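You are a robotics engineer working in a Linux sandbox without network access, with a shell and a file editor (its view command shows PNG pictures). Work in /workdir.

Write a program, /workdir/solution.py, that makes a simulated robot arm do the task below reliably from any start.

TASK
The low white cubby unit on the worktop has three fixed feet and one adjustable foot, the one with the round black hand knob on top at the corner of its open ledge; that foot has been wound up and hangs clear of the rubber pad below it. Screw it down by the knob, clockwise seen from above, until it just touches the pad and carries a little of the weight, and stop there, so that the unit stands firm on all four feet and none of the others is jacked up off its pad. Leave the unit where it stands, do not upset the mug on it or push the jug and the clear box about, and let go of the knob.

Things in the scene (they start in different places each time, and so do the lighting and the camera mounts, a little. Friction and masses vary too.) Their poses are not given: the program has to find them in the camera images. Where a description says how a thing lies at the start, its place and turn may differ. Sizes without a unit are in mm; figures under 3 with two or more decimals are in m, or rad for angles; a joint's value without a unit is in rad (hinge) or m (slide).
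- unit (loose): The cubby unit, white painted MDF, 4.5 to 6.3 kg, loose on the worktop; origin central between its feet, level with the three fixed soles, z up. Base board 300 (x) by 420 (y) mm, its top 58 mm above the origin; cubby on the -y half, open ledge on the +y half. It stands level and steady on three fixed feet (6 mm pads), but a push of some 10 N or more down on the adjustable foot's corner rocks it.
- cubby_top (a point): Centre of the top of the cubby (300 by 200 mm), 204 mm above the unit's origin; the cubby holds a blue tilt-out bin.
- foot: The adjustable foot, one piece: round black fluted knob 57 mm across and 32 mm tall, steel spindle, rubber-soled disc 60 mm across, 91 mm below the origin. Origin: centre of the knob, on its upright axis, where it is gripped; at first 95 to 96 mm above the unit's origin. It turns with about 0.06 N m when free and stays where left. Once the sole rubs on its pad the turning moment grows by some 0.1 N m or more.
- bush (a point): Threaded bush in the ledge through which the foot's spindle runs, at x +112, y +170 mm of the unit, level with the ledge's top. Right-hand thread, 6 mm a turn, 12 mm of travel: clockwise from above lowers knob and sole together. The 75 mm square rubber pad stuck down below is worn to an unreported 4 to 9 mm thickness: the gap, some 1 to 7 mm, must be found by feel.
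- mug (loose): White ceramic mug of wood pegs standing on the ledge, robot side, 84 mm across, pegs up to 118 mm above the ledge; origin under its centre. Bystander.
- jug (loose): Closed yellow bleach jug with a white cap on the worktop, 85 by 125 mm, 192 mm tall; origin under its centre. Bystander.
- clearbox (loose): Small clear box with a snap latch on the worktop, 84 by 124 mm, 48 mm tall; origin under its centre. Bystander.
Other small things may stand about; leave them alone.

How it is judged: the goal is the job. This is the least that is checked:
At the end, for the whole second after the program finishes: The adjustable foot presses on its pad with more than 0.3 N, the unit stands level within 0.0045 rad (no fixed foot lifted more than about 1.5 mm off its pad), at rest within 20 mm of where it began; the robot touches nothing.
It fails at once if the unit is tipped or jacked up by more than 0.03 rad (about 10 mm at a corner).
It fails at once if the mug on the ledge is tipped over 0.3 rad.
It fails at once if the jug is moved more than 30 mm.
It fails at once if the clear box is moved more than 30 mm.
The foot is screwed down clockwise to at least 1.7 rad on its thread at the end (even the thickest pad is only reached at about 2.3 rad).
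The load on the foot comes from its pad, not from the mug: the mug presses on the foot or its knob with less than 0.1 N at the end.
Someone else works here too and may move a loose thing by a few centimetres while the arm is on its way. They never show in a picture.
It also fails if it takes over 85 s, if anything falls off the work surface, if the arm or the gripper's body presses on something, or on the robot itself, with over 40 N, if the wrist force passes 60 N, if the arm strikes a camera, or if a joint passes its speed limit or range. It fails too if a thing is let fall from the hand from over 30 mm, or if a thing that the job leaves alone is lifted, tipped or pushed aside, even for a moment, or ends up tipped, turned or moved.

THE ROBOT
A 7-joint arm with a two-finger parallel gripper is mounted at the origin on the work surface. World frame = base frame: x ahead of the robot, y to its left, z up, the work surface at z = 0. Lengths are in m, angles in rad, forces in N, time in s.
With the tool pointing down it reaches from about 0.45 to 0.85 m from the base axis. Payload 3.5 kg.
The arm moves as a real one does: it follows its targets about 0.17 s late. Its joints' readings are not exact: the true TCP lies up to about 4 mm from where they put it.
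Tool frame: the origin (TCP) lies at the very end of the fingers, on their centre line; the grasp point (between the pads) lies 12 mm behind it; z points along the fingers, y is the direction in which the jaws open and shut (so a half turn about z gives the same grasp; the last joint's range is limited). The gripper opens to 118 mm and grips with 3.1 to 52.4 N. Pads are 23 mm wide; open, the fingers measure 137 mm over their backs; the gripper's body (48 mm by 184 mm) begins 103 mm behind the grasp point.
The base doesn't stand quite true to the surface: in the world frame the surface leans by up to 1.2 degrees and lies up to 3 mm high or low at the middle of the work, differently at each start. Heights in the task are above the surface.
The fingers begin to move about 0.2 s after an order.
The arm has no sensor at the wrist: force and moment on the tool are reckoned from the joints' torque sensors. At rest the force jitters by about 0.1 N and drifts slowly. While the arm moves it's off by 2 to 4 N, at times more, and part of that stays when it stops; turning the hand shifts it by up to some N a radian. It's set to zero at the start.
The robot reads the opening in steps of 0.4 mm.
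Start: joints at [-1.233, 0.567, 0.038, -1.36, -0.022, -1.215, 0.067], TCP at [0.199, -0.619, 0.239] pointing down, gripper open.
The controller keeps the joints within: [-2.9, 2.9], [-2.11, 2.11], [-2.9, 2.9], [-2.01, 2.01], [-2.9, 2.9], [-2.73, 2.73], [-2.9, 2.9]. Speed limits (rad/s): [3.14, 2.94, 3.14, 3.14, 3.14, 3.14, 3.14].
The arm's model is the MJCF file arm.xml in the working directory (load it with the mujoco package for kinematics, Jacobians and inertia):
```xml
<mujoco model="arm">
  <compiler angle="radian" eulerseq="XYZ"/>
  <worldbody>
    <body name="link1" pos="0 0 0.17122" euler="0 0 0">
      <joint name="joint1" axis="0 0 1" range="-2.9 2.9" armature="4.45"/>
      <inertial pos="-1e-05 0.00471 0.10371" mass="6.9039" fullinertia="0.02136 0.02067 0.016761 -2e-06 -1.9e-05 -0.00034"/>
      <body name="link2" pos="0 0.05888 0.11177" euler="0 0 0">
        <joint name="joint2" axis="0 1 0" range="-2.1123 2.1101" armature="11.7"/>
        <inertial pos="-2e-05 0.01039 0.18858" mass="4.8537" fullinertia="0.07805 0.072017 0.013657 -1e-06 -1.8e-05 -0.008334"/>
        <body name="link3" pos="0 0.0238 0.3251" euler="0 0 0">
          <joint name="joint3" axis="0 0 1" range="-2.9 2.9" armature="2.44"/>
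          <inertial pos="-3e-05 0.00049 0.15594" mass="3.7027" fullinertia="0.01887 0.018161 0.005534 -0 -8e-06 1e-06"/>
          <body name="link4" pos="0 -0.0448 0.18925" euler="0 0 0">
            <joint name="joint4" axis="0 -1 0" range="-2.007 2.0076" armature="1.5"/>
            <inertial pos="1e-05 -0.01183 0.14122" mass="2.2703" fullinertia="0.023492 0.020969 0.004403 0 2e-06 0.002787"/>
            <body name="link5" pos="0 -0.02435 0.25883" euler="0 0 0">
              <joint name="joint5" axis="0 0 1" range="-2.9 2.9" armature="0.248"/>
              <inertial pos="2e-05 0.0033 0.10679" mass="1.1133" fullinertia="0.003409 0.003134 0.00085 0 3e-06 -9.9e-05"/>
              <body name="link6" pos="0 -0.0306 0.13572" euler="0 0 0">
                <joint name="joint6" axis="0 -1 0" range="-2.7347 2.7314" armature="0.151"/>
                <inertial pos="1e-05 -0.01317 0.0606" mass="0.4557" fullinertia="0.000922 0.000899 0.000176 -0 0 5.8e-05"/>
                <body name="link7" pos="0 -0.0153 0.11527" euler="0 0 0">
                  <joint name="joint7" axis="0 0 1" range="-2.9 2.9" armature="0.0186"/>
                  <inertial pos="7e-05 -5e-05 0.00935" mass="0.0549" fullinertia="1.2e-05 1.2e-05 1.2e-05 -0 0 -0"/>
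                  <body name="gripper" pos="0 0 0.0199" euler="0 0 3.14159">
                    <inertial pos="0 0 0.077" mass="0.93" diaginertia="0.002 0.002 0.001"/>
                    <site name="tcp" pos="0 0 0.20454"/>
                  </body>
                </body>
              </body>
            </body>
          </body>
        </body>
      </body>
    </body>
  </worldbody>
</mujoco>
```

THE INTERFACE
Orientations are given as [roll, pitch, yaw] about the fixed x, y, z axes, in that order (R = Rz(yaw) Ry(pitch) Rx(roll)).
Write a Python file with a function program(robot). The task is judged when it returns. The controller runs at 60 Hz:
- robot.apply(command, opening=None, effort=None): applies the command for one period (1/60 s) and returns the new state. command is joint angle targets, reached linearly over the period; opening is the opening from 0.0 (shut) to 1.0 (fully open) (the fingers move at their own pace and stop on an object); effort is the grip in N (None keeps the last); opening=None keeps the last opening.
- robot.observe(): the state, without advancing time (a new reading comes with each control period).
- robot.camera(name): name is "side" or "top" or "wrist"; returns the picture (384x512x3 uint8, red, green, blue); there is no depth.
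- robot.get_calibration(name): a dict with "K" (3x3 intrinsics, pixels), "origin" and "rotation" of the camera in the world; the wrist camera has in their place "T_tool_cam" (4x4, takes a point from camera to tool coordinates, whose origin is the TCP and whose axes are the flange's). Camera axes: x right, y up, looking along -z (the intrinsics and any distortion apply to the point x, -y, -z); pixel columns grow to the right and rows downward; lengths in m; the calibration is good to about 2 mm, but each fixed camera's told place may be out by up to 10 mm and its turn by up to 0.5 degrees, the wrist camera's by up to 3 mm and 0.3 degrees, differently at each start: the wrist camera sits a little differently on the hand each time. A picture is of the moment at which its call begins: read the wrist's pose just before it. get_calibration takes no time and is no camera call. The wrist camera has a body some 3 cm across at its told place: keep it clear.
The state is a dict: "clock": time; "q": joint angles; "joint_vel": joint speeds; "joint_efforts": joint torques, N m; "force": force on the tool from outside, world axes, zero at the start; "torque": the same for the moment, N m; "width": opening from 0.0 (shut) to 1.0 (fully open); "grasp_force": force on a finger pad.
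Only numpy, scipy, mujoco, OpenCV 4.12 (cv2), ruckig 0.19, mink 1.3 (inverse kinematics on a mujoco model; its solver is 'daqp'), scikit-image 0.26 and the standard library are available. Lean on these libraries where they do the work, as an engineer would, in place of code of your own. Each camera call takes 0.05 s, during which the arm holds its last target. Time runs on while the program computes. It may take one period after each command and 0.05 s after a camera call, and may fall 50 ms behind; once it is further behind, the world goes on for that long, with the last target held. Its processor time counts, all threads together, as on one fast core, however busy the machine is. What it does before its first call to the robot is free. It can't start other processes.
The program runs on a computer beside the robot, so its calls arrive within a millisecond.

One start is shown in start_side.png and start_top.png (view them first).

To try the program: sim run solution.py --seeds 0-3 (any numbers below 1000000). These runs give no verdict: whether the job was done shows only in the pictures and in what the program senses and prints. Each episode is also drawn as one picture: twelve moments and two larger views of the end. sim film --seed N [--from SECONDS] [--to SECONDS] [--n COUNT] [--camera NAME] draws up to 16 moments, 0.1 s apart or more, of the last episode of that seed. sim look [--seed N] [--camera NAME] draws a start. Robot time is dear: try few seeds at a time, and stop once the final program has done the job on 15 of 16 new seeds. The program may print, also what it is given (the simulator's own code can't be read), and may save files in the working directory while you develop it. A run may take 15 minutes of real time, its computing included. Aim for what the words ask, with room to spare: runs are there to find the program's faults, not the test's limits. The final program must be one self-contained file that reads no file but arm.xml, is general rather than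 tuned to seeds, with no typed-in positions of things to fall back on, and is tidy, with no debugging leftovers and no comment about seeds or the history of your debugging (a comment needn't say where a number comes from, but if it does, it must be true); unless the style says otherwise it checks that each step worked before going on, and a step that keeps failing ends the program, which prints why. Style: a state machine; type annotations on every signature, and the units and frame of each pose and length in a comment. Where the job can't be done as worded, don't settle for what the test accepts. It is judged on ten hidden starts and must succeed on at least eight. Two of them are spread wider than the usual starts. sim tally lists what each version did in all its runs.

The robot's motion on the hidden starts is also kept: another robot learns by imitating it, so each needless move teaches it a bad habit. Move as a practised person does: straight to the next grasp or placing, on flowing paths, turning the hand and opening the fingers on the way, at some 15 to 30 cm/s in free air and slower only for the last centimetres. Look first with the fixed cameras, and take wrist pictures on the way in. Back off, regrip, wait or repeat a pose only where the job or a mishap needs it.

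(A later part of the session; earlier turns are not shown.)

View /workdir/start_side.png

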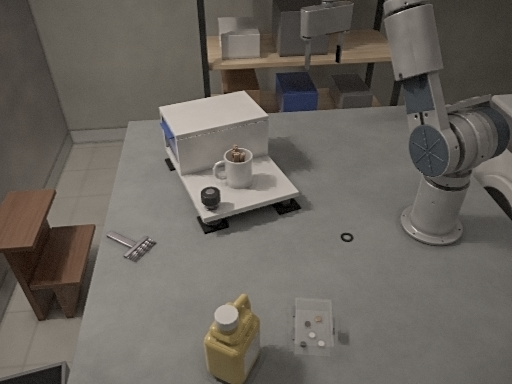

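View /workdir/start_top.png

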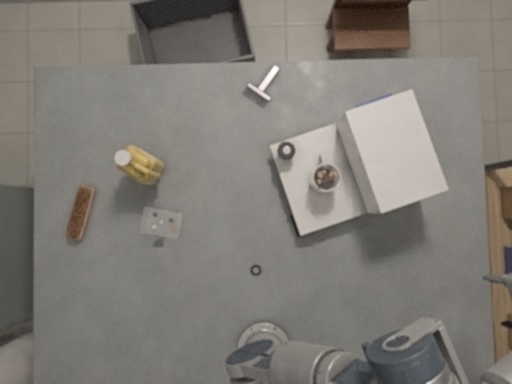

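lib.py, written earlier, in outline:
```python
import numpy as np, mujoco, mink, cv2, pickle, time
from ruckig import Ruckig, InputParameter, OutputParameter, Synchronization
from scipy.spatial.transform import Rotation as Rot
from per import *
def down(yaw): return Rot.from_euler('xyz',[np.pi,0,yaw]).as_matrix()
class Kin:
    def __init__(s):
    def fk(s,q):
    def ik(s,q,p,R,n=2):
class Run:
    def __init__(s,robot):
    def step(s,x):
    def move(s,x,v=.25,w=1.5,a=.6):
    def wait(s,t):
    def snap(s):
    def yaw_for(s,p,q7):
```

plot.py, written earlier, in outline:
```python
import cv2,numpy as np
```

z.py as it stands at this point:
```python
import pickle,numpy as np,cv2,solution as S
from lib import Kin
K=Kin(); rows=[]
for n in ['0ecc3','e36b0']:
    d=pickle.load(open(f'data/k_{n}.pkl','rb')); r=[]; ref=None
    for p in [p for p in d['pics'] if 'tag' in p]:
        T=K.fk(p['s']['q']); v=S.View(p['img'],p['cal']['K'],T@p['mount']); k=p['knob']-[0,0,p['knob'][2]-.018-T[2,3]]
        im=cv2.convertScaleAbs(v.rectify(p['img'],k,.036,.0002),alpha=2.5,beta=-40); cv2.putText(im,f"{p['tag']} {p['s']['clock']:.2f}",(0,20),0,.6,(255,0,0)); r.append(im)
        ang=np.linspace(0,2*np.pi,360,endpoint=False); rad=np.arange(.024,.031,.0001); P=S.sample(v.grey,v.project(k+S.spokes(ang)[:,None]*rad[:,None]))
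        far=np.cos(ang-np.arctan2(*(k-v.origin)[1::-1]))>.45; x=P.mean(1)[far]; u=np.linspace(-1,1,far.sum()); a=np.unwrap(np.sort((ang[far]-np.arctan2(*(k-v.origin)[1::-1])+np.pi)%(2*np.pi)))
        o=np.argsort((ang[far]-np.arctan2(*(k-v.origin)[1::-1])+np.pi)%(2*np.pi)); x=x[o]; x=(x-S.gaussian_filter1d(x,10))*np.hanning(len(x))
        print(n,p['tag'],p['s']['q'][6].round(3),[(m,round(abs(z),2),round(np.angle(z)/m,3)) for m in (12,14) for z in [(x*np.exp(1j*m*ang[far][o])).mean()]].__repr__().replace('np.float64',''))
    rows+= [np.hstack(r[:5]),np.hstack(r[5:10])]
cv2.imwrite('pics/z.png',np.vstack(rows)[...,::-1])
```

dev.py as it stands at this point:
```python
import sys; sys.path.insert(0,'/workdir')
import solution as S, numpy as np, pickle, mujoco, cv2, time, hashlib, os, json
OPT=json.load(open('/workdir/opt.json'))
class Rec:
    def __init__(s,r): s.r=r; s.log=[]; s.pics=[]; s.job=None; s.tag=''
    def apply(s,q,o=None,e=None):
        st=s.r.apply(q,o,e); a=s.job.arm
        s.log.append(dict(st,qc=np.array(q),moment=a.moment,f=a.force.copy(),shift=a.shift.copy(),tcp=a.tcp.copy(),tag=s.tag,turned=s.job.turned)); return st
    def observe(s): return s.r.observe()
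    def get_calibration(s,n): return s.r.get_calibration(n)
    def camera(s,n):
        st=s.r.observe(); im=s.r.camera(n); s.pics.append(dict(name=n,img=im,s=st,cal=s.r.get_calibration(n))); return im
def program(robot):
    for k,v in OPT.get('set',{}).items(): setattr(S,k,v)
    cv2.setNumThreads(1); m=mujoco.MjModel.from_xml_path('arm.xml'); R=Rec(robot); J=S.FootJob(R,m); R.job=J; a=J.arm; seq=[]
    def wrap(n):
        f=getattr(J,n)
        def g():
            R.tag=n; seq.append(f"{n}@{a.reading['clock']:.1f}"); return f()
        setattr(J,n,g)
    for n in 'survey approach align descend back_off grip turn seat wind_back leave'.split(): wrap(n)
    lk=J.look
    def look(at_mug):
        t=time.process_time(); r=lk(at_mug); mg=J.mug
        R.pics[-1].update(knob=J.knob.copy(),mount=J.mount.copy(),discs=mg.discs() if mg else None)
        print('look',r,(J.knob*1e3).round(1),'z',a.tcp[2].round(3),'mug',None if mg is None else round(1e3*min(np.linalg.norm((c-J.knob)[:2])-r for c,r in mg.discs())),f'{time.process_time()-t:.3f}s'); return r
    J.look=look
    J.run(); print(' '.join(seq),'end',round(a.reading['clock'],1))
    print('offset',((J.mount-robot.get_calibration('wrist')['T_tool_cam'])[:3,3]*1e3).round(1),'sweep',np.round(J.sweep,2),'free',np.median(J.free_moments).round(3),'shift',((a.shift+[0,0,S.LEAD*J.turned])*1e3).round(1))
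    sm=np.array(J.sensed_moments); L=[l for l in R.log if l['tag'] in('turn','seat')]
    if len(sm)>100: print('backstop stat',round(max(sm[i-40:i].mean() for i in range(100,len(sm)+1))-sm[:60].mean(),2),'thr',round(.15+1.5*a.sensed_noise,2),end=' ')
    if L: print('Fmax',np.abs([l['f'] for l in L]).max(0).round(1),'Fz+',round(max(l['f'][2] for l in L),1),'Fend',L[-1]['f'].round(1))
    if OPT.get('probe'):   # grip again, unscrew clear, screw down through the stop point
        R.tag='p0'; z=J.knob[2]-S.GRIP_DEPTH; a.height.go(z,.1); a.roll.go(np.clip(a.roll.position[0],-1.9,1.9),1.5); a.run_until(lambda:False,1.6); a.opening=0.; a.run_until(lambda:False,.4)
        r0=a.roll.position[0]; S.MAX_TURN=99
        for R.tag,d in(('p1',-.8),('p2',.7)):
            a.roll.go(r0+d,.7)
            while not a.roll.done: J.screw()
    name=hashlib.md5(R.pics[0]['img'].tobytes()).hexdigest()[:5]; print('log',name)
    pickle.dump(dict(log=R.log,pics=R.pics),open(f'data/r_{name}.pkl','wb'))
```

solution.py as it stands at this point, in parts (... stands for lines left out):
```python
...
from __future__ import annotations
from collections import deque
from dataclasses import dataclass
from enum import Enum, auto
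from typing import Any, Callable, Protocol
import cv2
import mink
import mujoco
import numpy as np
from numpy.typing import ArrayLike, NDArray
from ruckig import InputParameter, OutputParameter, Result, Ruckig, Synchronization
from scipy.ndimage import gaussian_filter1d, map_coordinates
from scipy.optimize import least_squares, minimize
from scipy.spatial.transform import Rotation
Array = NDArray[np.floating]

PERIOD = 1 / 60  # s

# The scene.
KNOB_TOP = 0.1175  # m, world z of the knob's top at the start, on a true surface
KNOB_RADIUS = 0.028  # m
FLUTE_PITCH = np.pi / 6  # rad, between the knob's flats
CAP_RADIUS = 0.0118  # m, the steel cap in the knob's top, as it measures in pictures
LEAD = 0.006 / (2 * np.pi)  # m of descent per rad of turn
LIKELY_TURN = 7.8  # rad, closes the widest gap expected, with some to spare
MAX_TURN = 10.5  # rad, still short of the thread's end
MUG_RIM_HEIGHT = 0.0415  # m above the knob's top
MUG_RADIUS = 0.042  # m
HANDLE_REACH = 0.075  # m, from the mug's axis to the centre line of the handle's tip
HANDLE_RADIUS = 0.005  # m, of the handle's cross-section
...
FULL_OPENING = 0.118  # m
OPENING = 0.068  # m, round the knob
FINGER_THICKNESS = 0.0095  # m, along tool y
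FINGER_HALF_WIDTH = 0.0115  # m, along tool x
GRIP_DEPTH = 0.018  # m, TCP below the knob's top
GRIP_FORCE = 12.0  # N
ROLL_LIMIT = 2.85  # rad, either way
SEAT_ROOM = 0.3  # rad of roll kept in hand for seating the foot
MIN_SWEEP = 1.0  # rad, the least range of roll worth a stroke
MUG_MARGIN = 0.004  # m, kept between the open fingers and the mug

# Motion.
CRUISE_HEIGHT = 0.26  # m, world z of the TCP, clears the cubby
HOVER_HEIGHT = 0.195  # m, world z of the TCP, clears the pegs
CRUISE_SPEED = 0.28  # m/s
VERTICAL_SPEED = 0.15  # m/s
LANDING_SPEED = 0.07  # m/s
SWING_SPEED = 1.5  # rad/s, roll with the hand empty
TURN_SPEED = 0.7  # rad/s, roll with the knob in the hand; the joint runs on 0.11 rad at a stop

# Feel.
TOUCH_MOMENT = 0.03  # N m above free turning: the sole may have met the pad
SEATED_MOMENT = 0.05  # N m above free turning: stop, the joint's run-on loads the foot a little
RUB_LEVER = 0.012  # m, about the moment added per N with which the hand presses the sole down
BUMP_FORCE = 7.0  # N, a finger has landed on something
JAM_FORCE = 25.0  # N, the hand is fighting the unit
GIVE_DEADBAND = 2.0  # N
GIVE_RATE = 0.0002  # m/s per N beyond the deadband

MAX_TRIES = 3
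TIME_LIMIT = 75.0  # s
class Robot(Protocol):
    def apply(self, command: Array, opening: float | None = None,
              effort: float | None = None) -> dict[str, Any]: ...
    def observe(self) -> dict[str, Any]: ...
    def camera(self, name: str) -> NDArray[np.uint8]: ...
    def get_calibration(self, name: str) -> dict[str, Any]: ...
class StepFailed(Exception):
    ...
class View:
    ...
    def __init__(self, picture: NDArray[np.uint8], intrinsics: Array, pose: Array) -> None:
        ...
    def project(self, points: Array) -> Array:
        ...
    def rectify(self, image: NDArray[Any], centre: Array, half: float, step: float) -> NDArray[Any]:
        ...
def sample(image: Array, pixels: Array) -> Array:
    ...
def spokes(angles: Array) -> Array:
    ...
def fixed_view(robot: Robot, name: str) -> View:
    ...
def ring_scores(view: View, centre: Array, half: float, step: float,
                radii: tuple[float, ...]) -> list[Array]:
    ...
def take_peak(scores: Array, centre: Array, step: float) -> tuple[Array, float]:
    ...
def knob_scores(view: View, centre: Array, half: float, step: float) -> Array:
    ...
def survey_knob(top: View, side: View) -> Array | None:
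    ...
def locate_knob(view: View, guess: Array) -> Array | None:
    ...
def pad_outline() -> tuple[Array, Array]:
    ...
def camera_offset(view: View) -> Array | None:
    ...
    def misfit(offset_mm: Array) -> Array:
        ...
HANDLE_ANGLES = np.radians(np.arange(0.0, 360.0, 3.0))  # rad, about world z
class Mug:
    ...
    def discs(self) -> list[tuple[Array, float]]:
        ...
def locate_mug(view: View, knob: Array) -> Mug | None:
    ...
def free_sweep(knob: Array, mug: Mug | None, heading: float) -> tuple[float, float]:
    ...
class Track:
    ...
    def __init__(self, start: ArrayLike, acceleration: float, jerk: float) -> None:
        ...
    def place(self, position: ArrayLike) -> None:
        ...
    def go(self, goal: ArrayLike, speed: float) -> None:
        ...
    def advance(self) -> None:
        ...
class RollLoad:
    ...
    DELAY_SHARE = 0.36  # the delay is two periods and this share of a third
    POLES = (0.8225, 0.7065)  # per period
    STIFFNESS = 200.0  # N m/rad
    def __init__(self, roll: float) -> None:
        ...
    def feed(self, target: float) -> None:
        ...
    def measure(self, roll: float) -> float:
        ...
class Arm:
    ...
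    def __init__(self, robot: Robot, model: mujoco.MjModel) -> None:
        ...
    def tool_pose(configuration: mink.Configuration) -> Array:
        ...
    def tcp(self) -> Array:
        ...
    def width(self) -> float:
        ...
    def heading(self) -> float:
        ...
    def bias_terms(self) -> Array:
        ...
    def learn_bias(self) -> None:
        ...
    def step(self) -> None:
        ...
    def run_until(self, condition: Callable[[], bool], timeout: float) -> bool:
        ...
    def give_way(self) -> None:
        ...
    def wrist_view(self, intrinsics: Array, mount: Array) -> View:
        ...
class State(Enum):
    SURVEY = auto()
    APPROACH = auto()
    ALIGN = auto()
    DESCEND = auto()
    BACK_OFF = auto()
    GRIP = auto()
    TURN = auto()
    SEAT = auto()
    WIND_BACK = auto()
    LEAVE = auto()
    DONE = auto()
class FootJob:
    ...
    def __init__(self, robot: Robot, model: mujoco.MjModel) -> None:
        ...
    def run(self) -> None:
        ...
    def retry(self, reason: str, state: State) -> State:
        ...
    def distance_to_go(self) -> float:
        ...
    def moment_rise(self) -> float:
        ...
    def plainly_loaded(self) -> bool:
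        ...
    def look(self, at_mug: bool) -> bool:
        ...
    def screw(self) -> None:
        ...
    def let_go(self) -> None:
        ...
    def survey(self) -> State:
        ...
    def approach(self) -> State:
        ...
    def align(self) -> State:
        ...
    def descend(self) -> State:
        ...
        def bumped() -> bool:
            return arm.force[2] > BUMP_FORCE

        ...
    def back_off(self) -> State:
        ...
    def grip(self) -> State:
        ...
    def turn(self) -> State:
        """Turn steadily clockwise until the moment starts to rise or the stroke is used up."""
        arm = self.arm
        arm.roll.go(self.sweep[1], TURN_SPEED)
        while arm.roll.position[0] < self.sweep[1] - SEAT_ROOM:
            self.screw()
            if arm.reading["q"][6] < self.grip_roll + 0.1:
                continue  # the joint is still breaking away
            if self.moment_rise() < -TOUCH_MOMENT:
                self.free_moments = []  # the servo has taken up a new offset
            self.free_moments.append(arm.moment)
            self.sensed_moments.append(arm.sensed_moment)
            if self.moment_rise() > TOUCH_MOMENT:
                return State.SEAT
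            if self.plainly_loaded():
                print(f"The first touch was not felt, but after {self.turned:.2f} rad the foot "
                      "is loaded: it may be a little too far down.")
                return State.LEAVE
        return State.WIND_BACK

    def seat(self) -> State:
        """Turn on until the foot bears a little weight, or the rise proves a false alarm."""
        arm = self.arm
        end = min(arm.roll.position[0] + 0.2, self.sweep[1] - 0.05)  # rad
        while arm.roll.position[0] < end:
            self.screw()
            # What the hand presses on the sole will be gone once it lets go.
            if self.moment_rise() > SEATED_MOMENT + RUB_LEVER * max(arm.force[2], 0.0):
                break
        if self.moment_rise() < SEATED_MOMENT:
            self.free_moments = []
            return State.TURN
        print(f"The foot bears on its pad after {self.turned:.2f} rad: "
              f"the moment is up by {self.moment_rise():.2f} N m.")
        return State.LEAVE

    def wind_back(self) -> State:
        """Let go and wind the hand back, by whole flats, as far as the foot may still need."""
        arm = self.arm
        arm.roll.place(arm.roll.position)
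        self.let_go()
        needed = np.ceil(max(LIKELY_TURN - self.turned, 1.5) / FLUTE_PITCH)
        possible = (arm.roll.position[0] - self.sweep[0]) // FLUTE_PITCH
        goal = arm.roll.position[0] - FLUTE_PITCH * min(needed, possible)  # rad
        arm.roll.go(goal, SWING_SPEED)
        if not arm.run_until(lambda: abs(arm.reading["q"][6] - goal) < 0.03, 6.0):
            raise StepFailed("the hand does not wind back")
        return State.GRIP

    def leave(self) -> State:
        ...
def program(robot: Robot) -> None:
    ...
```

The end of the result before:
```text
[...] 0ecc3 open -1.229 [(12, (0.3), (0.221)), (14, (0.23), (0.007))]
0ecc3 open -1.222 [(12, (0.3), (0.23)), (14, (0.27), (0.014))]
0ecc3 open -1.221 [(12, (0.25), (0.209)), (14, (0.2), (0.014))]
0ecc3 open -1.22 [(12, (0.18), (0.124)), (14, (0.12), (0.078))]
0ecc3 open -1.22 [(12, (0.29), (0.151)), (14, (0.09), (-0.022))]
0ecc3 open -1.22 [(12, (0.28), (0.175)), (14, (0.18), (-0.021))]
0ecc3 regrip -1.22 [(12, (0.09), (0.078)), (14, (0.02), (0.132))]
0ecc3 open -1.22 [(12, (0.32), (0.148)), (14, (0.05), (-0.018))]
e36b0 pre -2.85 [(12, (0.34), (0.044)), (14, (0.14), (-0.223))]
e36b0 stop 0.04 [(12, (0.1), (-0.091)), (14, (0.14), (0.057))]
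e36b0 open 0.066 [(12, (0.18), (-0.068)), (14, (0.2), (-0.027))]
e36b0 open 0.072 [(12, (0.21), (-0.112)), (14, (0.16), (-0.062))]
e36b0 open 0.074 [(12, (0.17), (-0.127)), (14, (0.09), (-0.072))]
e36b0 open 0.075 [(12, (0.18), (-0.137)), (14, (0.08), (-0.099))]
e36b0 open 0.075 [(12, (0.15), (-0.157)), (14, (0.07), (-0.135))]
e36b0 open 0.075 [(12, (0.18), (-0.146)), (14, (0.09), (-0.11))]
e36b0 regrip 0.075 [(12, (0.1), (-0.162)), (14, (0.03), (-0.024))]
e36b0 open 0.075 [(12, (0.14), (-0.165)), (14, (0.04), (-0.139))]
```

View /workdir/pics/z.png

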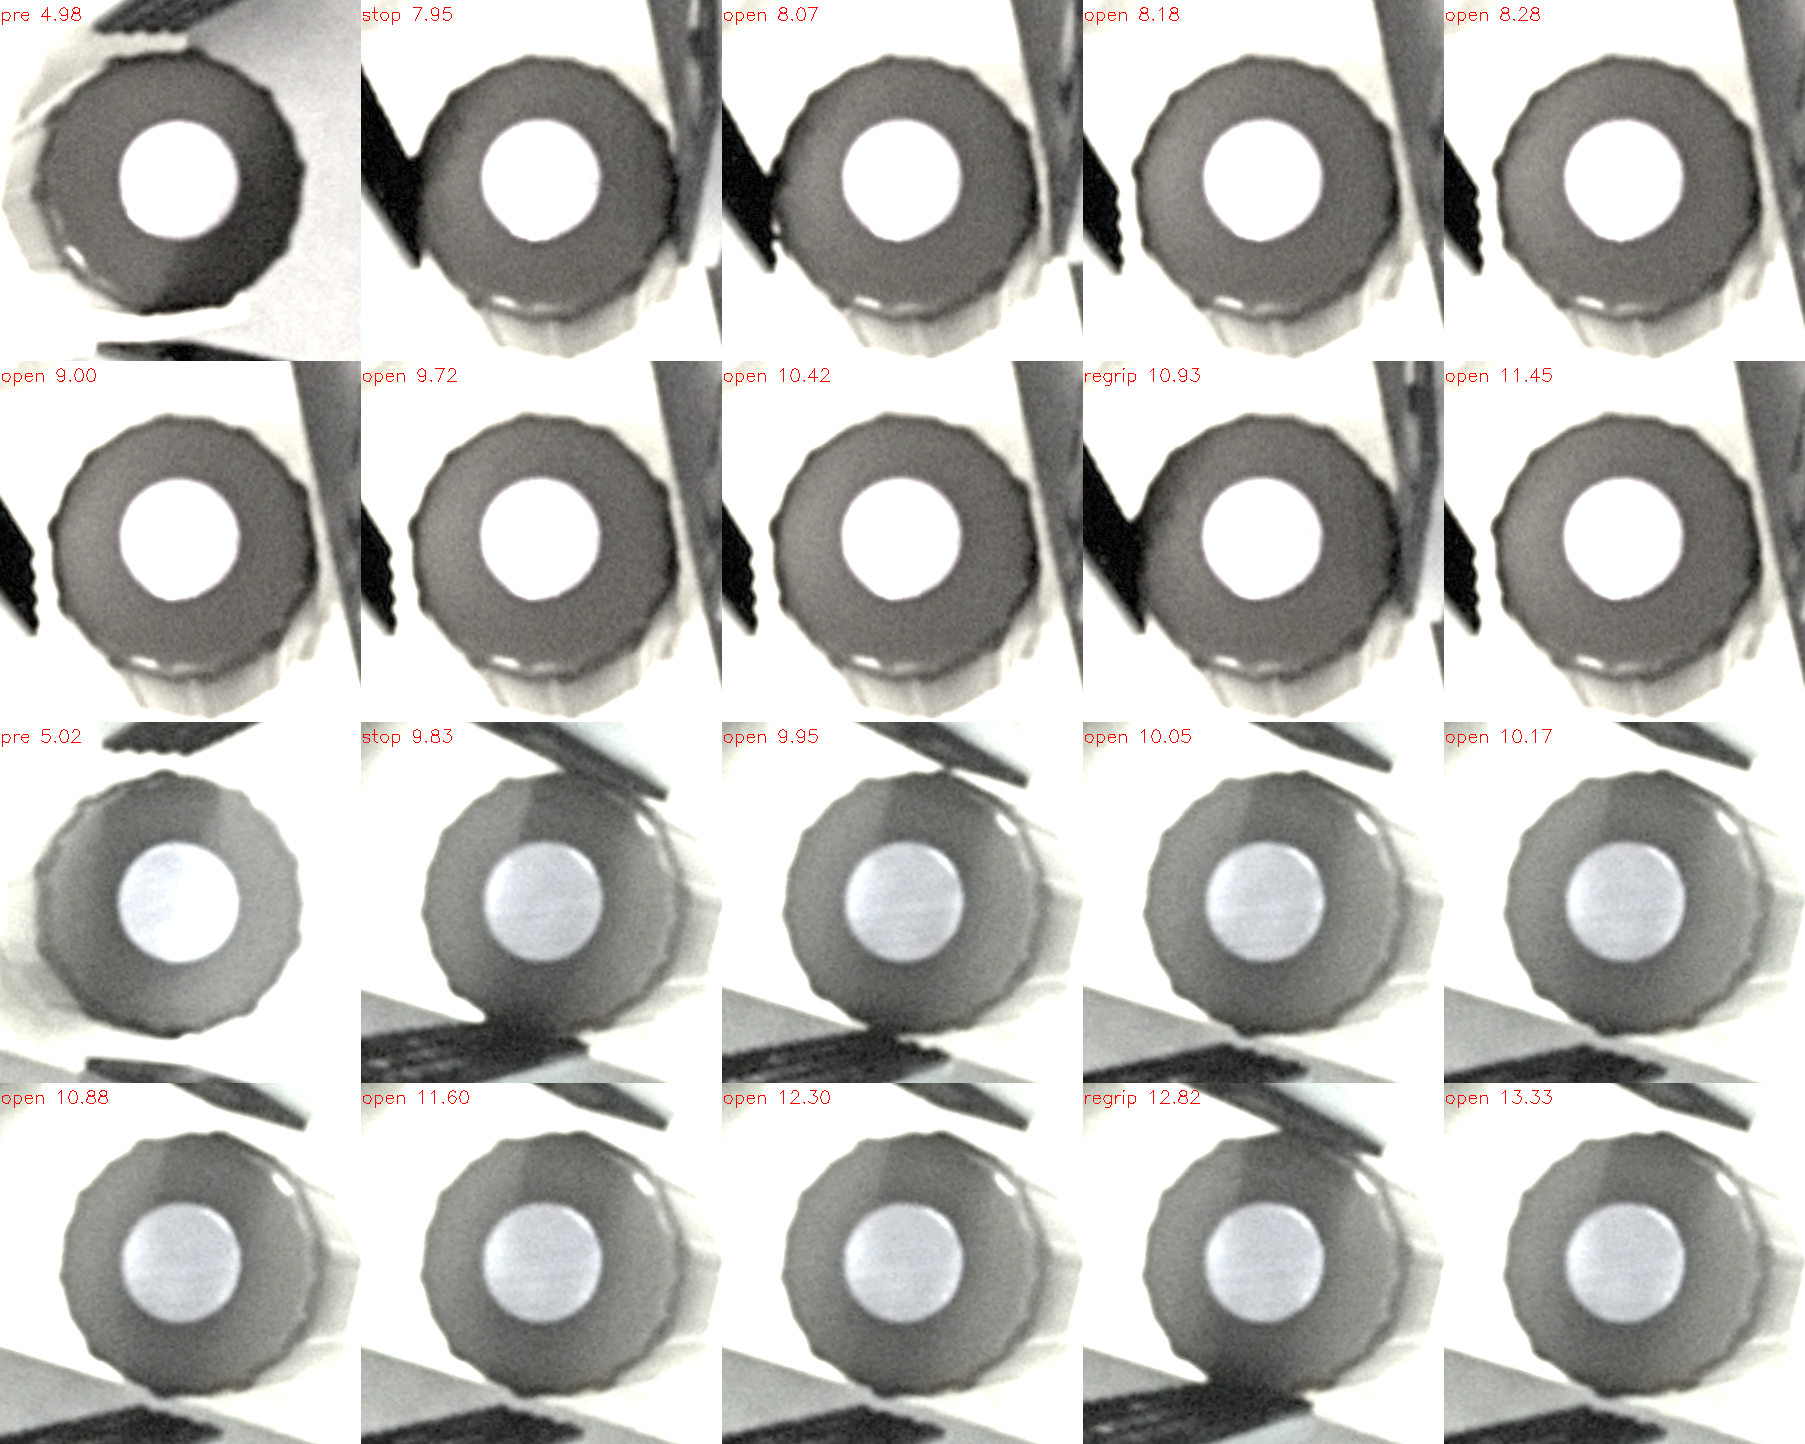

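```bash
cd /workdir; cat > kz.py <<'E'
import pickle,numpy as np,cv2,sys,solution as S
from lib import Kin
K=Kin(); rows=[]
for n in sys.argv[1:]:
    d=pickle.load(open(f'data/k_{n}.pkl','rb'))
    for p in [p for p in d['pics'] if p.get('tag','pre')!='pre']:
        T=K.fk(p['s']['q']); v=S.View(p['img'],p['cal']['K'],T@p['mount']); k=p['knob']-[0,0,p['knob'][2]-.018-T[2,3]]
        if p['tag']=='stop': a0=np.arctan2(*(k-v.origin)[1::-1])
        ang=a0+np.linspace(-1.4,1.4,1400); rad=np.arange(.024,.031,.0001); P=S.sample(v.grey,v.project(k+S.spokes(ang)[None]*rad[:,None,None]))
        im=cv2.cvtColor(cv2.normalize(P,None,0,400,cv2.NORM_MINMAX).clip(0,255).astype('u1'),cv2.COLOR_GRAY2BGR); cv2.putText(im,f"{p['tag']} {p['s']['clock']:.2f}",(0,14),0,.5,(0,0,255)); im[:,::100]=(0,160,0); rows.append(im)
cv2.imwrite('pics/z.png',np.vstack(rows))
E
python kz.py 0ecc3 e36b0
```

View /workdir/pics/z.png

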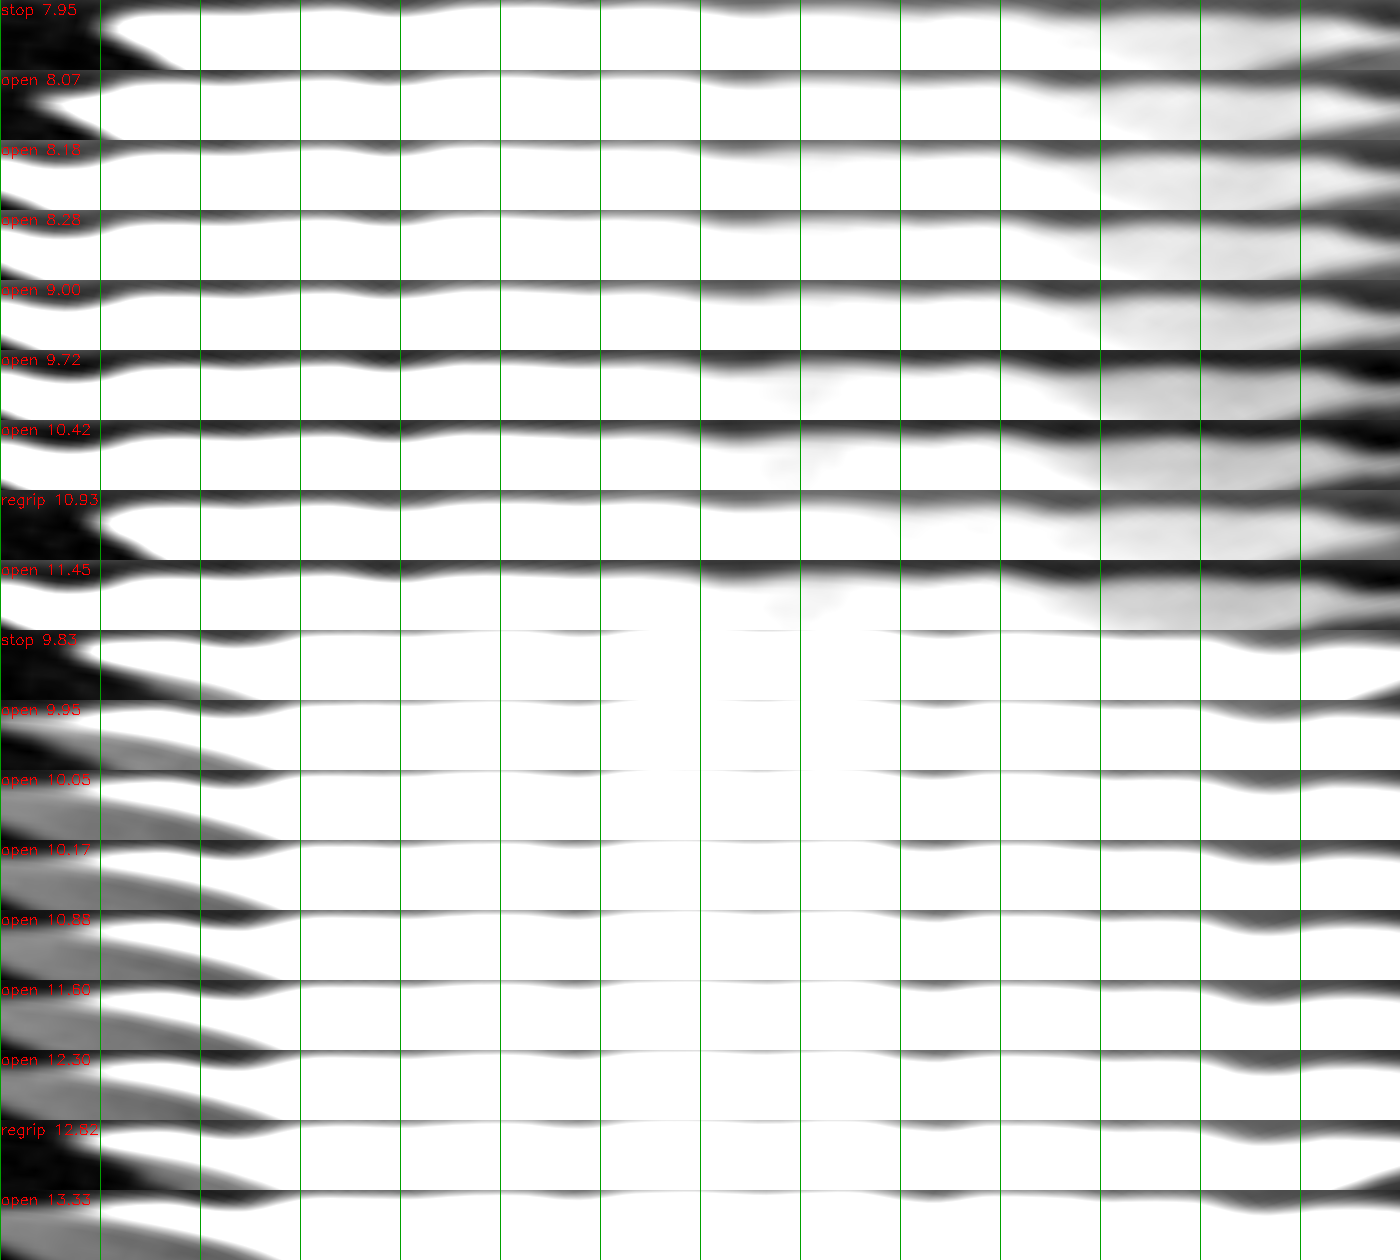

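```bash
cd /workdir; cat > e6.py <<'E'
import sys; sys.path.insert(0,'/workdir')
import solution as S, numpy as np, mujoco, cv2, hashlib
STOP={'0ecc3':1.62,'4b680':4.29,'e36b0':2.96}
from dev import Rec
def program(robot):
    cv2.setNumThreads(1); m=mujoco.MjModel.from_xml_path('arm.xml'); R=Rec(robot); J=S.FootJob(R,m); R.job=J; a=J.arm
    def wait(t): a.run_until(lambda:False,t)
    def W(): return np.mean([np.r_[l['force'],l['torque']] for l in R.log[-6:]],0)
    def turn():
        stop=STOP[hashlib.md5(R.pics[0]['img'].tobytes()).hexdigest()[:5]]; r0=a.roll.position[0]+stop
        for d in np.arange(-.3,.75,.08):
            a.roll.go(r0+d,.7)
            while not a.roll.done: J.screw()
            wait(.25); a.opening=S.OPENING; wait(.15); w=W(); wait(.25); w=w-W(); w[3:]+=np.cross([0,0,.2045],w[:3])
            print(f'{d:+.2f} Mz {w[5]:.3f} F',w[:3].round(1),'Mxy',w[3:5].round(2)); wait(.3); a.opening=0.; wait(.35)
        return S.State.LEAVE
    J.turn=turn; J.run()
E
sim run e6.py --seeds 5,85 | grep -v drawn
```

```text
seed 5: ran (35.05 s, 0.05 s of it while the program computed)
  peaks (forces smoothed over 0.04 s; joint_speed as a share of its limit): {'wrist_N': 8.79, 'joint_speed': 0.48}
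  printed:
    -0.30 Mz 0.177 F [-0.2 -1.4  4. ] Mxy [0.04 0.18]
    -0.22 Mz 0.005 F [-3.8 -0.4  3.8] Mxy [-0.03  0.13]
    -0.14 Mz 0.256 F [ 3.5  0.5 -7.6] Mxy [ 0.01 -0.18]
    -0.06 Mz 0.099 F [ 4.  -0.8 -3.5] Mxy [-0.   -0.01]
    +0.02 Mz 0.027 F [-0.3 -2.5 -1.2] Mxy [-0.1   0.29]
    +0.10 Mz 0.275 F [ 1.2  0.  -2. ] Mxy [-0.3   0.39]
    +0.18 Mz 0.248 F [-2.6 -1.8 -0.1] Mxy [0.11 0.4 ]
    +0.26 Mz 0.168 F [ 3.8 -1.5 -3.8] Mxy [0.08 0.01]
    +0.34 Mz 0.402 F [ 2.1 -1.1 -1.1] Mxy [0.08 0.32]
    +0.42 Mz 0.378 F [ 2.2 -0.8 -0.5] Mxy [0.12 0.28]
    +0.50 Mz 0.570 F [-6.4  0.7  3.7] Mxy [0.02 0.17]
    +0.58 Mz 0.435 F [-6.2 -0.9 -2.4] Mxy [0.09 0.39]
    +0.66 Mz 0.597 F [ 0.2 -0.5  3.2] Mxy [0.1  0.26]
    +0.74 Mz 0.397 F [ 0.8 -0.9  0.5] Mxy [0.46 0.51]
seed 85: ran (38.35 s)
  peaks (forces smoothed over 0.04 s; joint_speed as a share of its limit): {'wrist_N': 13.3, 'joint_speed': 0.48}
  printed:
    -0.30 Mz 0.044 F [-3.9  3.6  5.7] Mxy [0.2  0.25]
    -0.22 Mz 0.087 F [-4.7  0.2  5.8] Mxy [-0.27  0.23]
    -0.14 Mz 0.063 F [ 8.5 -1.4 -9.8] Mxy [-0.01 -0.12]
    -0.06 Mz 0.019 F [ 2.1 -0.6 -3. ] Mxy [0.   0.33]
    +0.02 Mz 0.019 F [ 3.2  2.5 -7.7] Mxy [0.14 0.02]
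    +0.10 Mz 0.105 F [-0.8 -3.4 -0.3] Mxy [-0.19  0.24]
    +0.18 Mz 0.145 F [-7.5 -0.6  2.5] Mxy [0.09 0.22]
    +0.26 Mz 0.145 F [ 3.4 -1.7 -6.8] Mxy [0.15 0.04]
    +0.34 Mz 0.275 F [-1.5 -0.   1.9] Mxy [ 0.16 -0.14]
    +0.42 Mz 0.299 F [ 0.9 -0.7 -0.3] Mxy [0.06 0.1 ]
    +0.50 Mz 0.299 F [ 0.1 -1.2  2.7] Mxy [ 0.12 -0.01]
    +0.58 Mz 0.314 F [ 0.5 -0.6  0.6] Mxy [0.05 0.14]
    +0.66 Mz 0.330 F [-4.   0.5  3. ] Mxy [0.07 0.23]
    +0.74 Mz 0.202 F [ 4.3 -3.5 -8. ] Mxy [0.14 0.28]
2 run
```

```bash
cd /workdir; cat > z.py <<'E'
import pickle,numpy as np
from plot import plot
from lib import Kin
from scipy.ndimage import uniform_filter1d as uf
K=Kin(); pan=[]
for n in ['4b680','e36b0','7b48d']:
    L=pickle.load(open(f'data/r_{n}.pkl','rb'))['log']; g=lambda k:np.array([l[k] for l in L]); t=g('clock'); tag=g('tag')
    T=np.array([K.fk(q) for q in g('q')]); A=np.c_[T[:,:2,0],t*0+1]; tr=t<t[tag=='descend'][0]; W=np.c_[g('force'),g('torque')]; W=uf(W-A@np.linalg.lstsq(A[tr],W[tr],rcond=None)[0],6,axis=0)
    s=t>t[tag=='grip'][0]; i0=np.flatnonzero(s)[0]
    dz=(T[:,2,3]-T[i0,2,3])*1e3+(g('q')[:,6]-g('q')[i0,6])*6/6.283
    pan+=[(n+' F',t[s],W[s,:3]),('M raw',t[s],W[s,3:]),('z minus lead mm, dx, dy, moment',t[s],np.c_[dz,(T[:,:2,3]-T[i0,:2,3])*1e3,g('moment')*3][s].clip(-2,2))]
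plot(pan,H=200)
E
python z.py
```

View /workdir/pics/p.png

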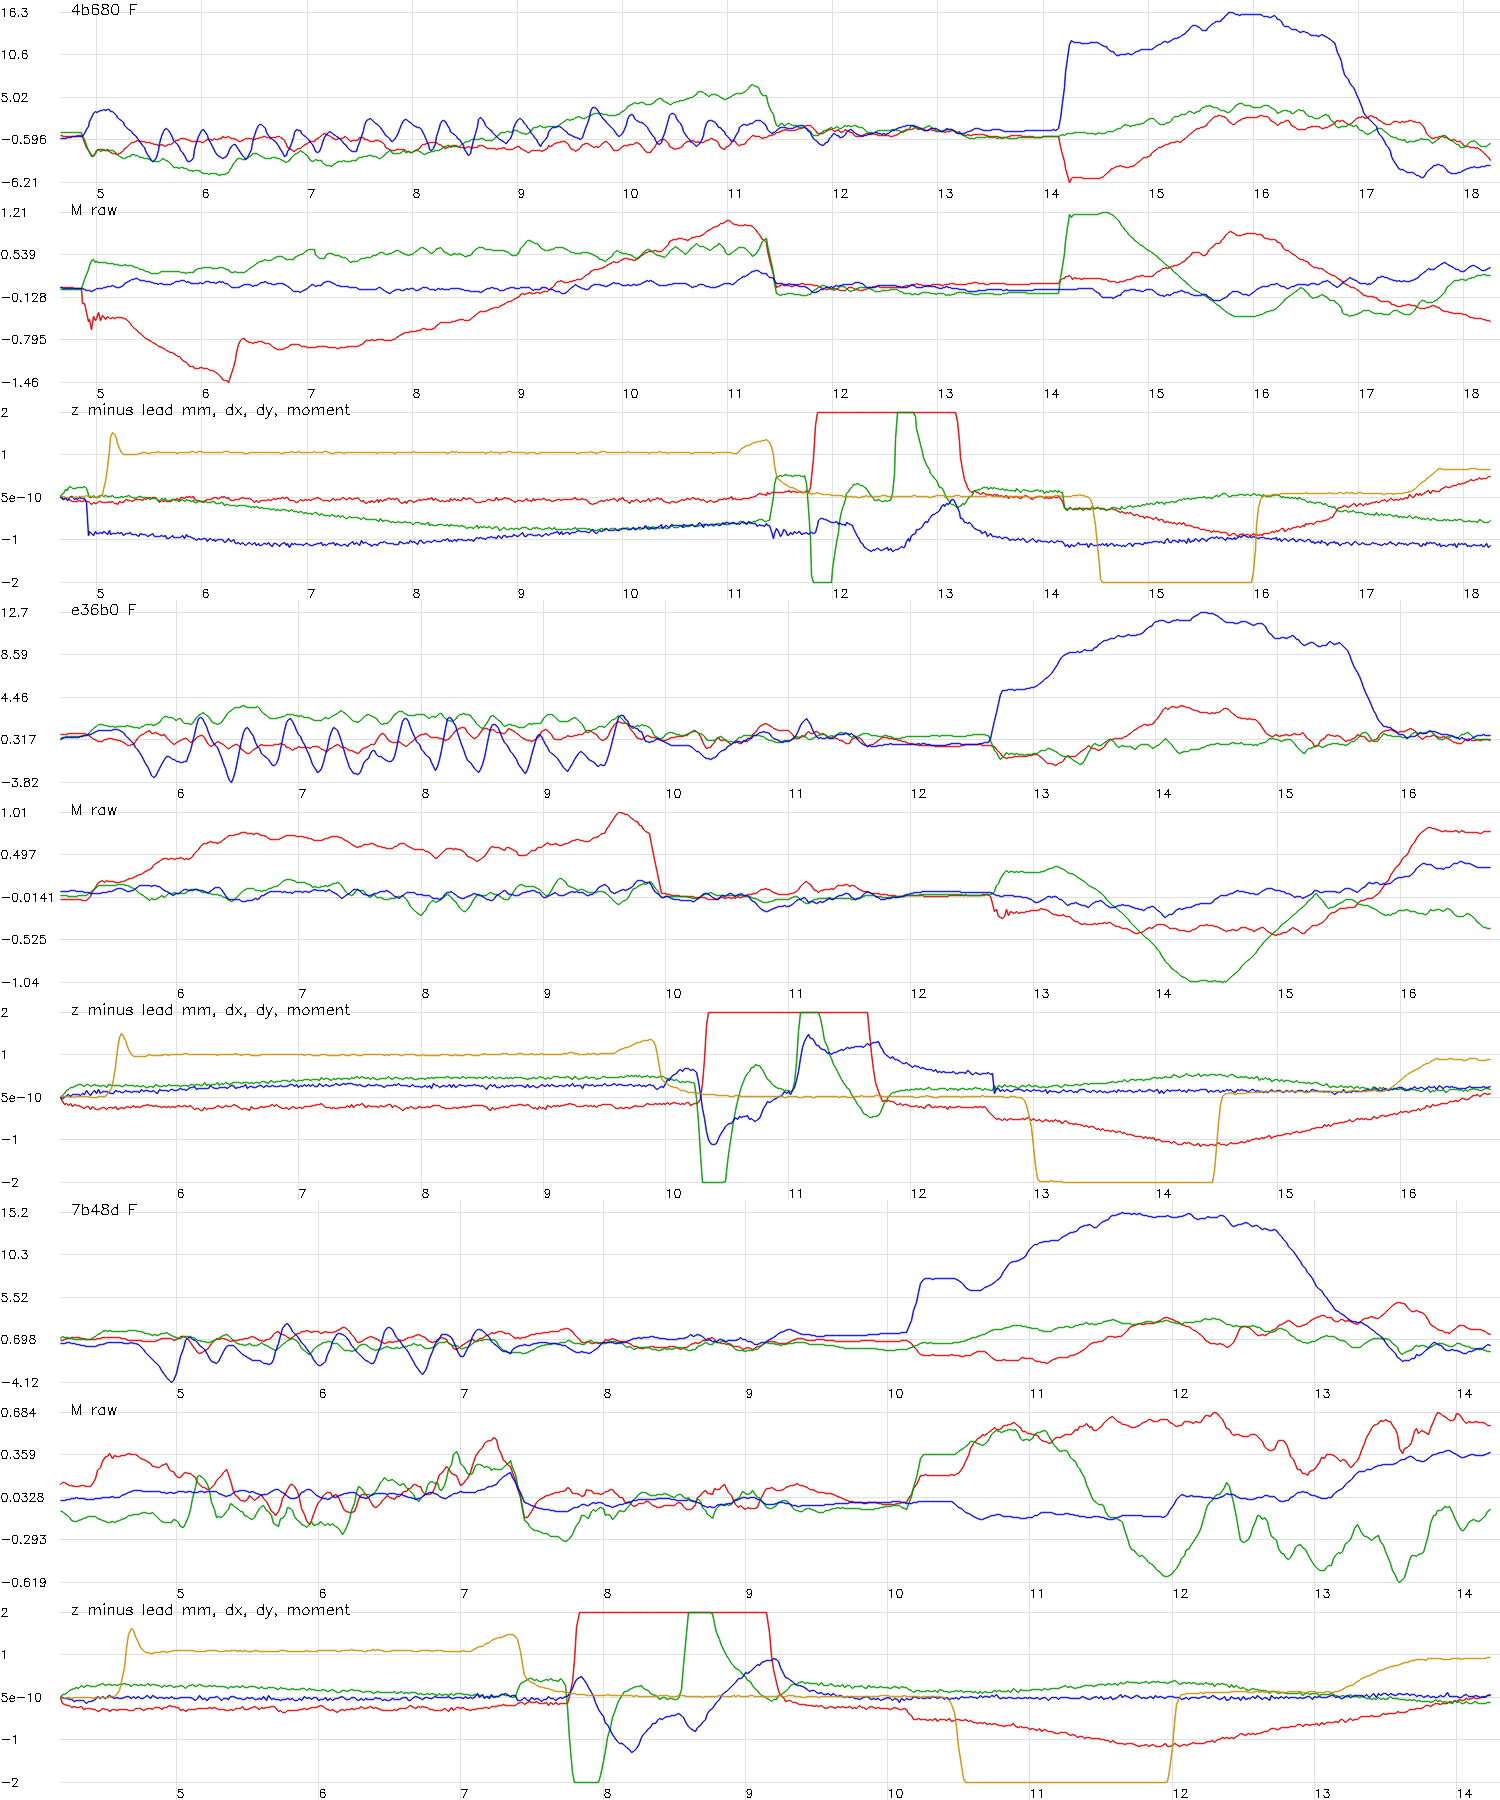

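```bash
cd /workdir; python - <<'E'
s=open('solution.py').read()
def rep(a,b):
    global s
    assert s.count(a)==1,a
    s=s.replace(a,b)
def between(a,b,new):
    global s
    i=s.index(a); j=s.index(b,i); s=s[:i]+new+s[j:]
between("FLUTE_PITCH =","CAP_RADIUS =","")
between("SEAT_ROOM =","MIN_SWEEP =","")
between("SEATED_MOMENT =","BUMP_FORCE","""RUB_MOMENT = 0.05  # N m above free turning: if it lasts, the sole is rubbing
SEAT_TURN = 0.28  # rad after the touch: loads the foot, stops short of lifting another
SAG_TURN = 0.03  # rad more for each N with which the hand was pressing the corner down
""")
rep("self.sweep[1] - SEAT_ROOM:","self.sweep[1] - SEAT_TURN:")
between("    def seat(","    def wind_back",'''    def seat(self) -> State:
        """Turn on a little so that the foot takes weight, and check that the sole does rub."""
        arm = self.arm
        pressing = np.clip(arm.force[2] - GIVE_DEADBAND, 0.0, 6.0)  # N
        end = min(arm.roll.position[0] + SEAT_TURN + SAG_TURN * pressing, self.sweep[1] - 1e-3)
        rises = [self.moment_rise()]  # N m
        while arm.roll.position[0] < end:
            self.screw()
            rises.append(self.moment_rise())
        if np.count_nonzero(np.array(rises) > RUB_MOMENT) * PERIOD < 0.1:
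            self.free_moments = []
            return State.TURN
        print(f"The foot bears on its pad after {self.turned:.2f} rad: "
              f"the moment is up by {max(rises):.2f} N m.")
        return State.LEAVE

''')
rep("wind the hand back, by whole flats, as far","wind the hand back as far")
between("        needed = np.ceil","        arm.roll.go(goal, SWING","""        needed = max(LIKELY_TURN - self.turned, MIN_SWEEP) + SEAT_TURN  # rad
        goal = max(self.sweep[1] - needed, self.sweep[0])  # rad
""")
open('solution.py','w').write(s)
s=open('dev.py').read()
i=s.index("    if OPT.get('probe')"); j=s.index("    name=hashlib")
s=s[:i]+"""    if OPT.get('probe'):   # grip again and turn on
        R.tag='p0'; z=J.knob[2]-S.GRIP_DEPTH; a.height.go(z,.1); a.roll.go(min(a.roll.position[0],2.2),1.5); a.run_until(lambda:False,1.8); a.opening=0.; a.run_until(lambda:False,.4)
        R.tag='p2'; a.roll.go(a.roll.position[0]+.65,.7)
        while not a.roll.done: a.step(); a.give_way()
"""+s[j:]
s=s.replace("turned=s.job.turned)","turned=s.job.turned,sm=a.sensed_moment)")
open('dev.py','w').write(s)
E
cat > pp.py <<'E'
import sys,pickle,numpy as np
from plot import plot
from scipy.ndimage import uniform_filter1d as uf
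pan=[]
for n in sys.argv[1:]:
    L=pickle.load(open(f'data/r_{n}.pkl','rb'))['log']; g=lambda k:np.array([l[k] for l in L]); tag=g('tag'); q=g('q')[:,6]; m=g('moment'); sm=uf(g('sm'),5)
    u=np.flatnonzero(np.isin(tag,['turn','seat','leave'])&(g('joint_vel')[:,6]>.1)&(g('grasp_force')>5))[-85:]; e=q[tag=='leave'][-1]
    s=np.flatnonzero((tag=='p2')&(g('joint_vel')[:,6]>.1)); x=np.r_[q[u]-e,q[s]-q[tag=='p0'][-1]]; i=np.r_[u,s]; f=sm[u[:35]].mean()
    pan.append((n+' x: 0.1 rad from stop (right: after regrip); red wind-up, green sensed rise, blue Fz*.013',x*10,np.c_[np.r_[m[u]-np.median(m[u[:30]]),0*s],sm[i]-f,g('f')[i,2]*.013]))
    print(n,'sensed rise: first 0.1 rad after regrip',round((sm[s]-f-g('f')[s,2]*.013)[x[len(u):]<.1].mean(),2),'plateau',round((sm[s]-f-g('f')[s,2]*.013)[x[len(u):]>.3].mean(),2))
plot(pan,H=min(200,1700//len(pan)))
E
sim run dev.py --seeds 85,69,5,0,2,3 | tee out.txt | grep -e seed -e bears -e Giv -e Try -e first| grep -v drawn;  python pp.py $(grep ' log ' out.txt | awk '{print $2}')
```

View /workdir/pics/p.png

```text
seed 85: ran (17.33 s)
    The foot bears on its pad after 4.52 rad: the moment is up by 0.14 N m.
seed 69: ran (15.88 s)
    The foot bears on its pad after 3.18 rad: the moment is up by 0.16 N m.
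seed 5: ran (14.0 s)
    The foot bears on its pad after 1.89 rad: the moment is up by 0.19 N m.
seed 0: ran (13.38 s)
    The foot bears on its pad after 2.05 rad: the moment is up by 0.19 N m.
seed 2: ran (16.02 s)
    The foot bears on its pad after 3.44 rad: the moment is up by 0.12 N m.
seed 3: ran (22.92 s)
    The foot bears on its pad after 6.38 rad: the moment is up by 0.17 N m.
4b680 sensed rise: first 0.1 rad after regrip 0.15 plateau 0.3
e36b0 sensed rise: first 0.1 rad after regrip 0.24 plateau 0.33
0ecc3 sensed rise: first 0.1 rad after regrip 0.15 plateau 0.27
7b48d sensed rise: first 0.1 rad after regrip 0.23 plateau 0.29
b92f3 sensed rise: first 0.1 rad after regrip 0.11 plateau 0.23
2b760 sensed rise: first 0.1 rad after regrip 0.2 plateau 0.25
```

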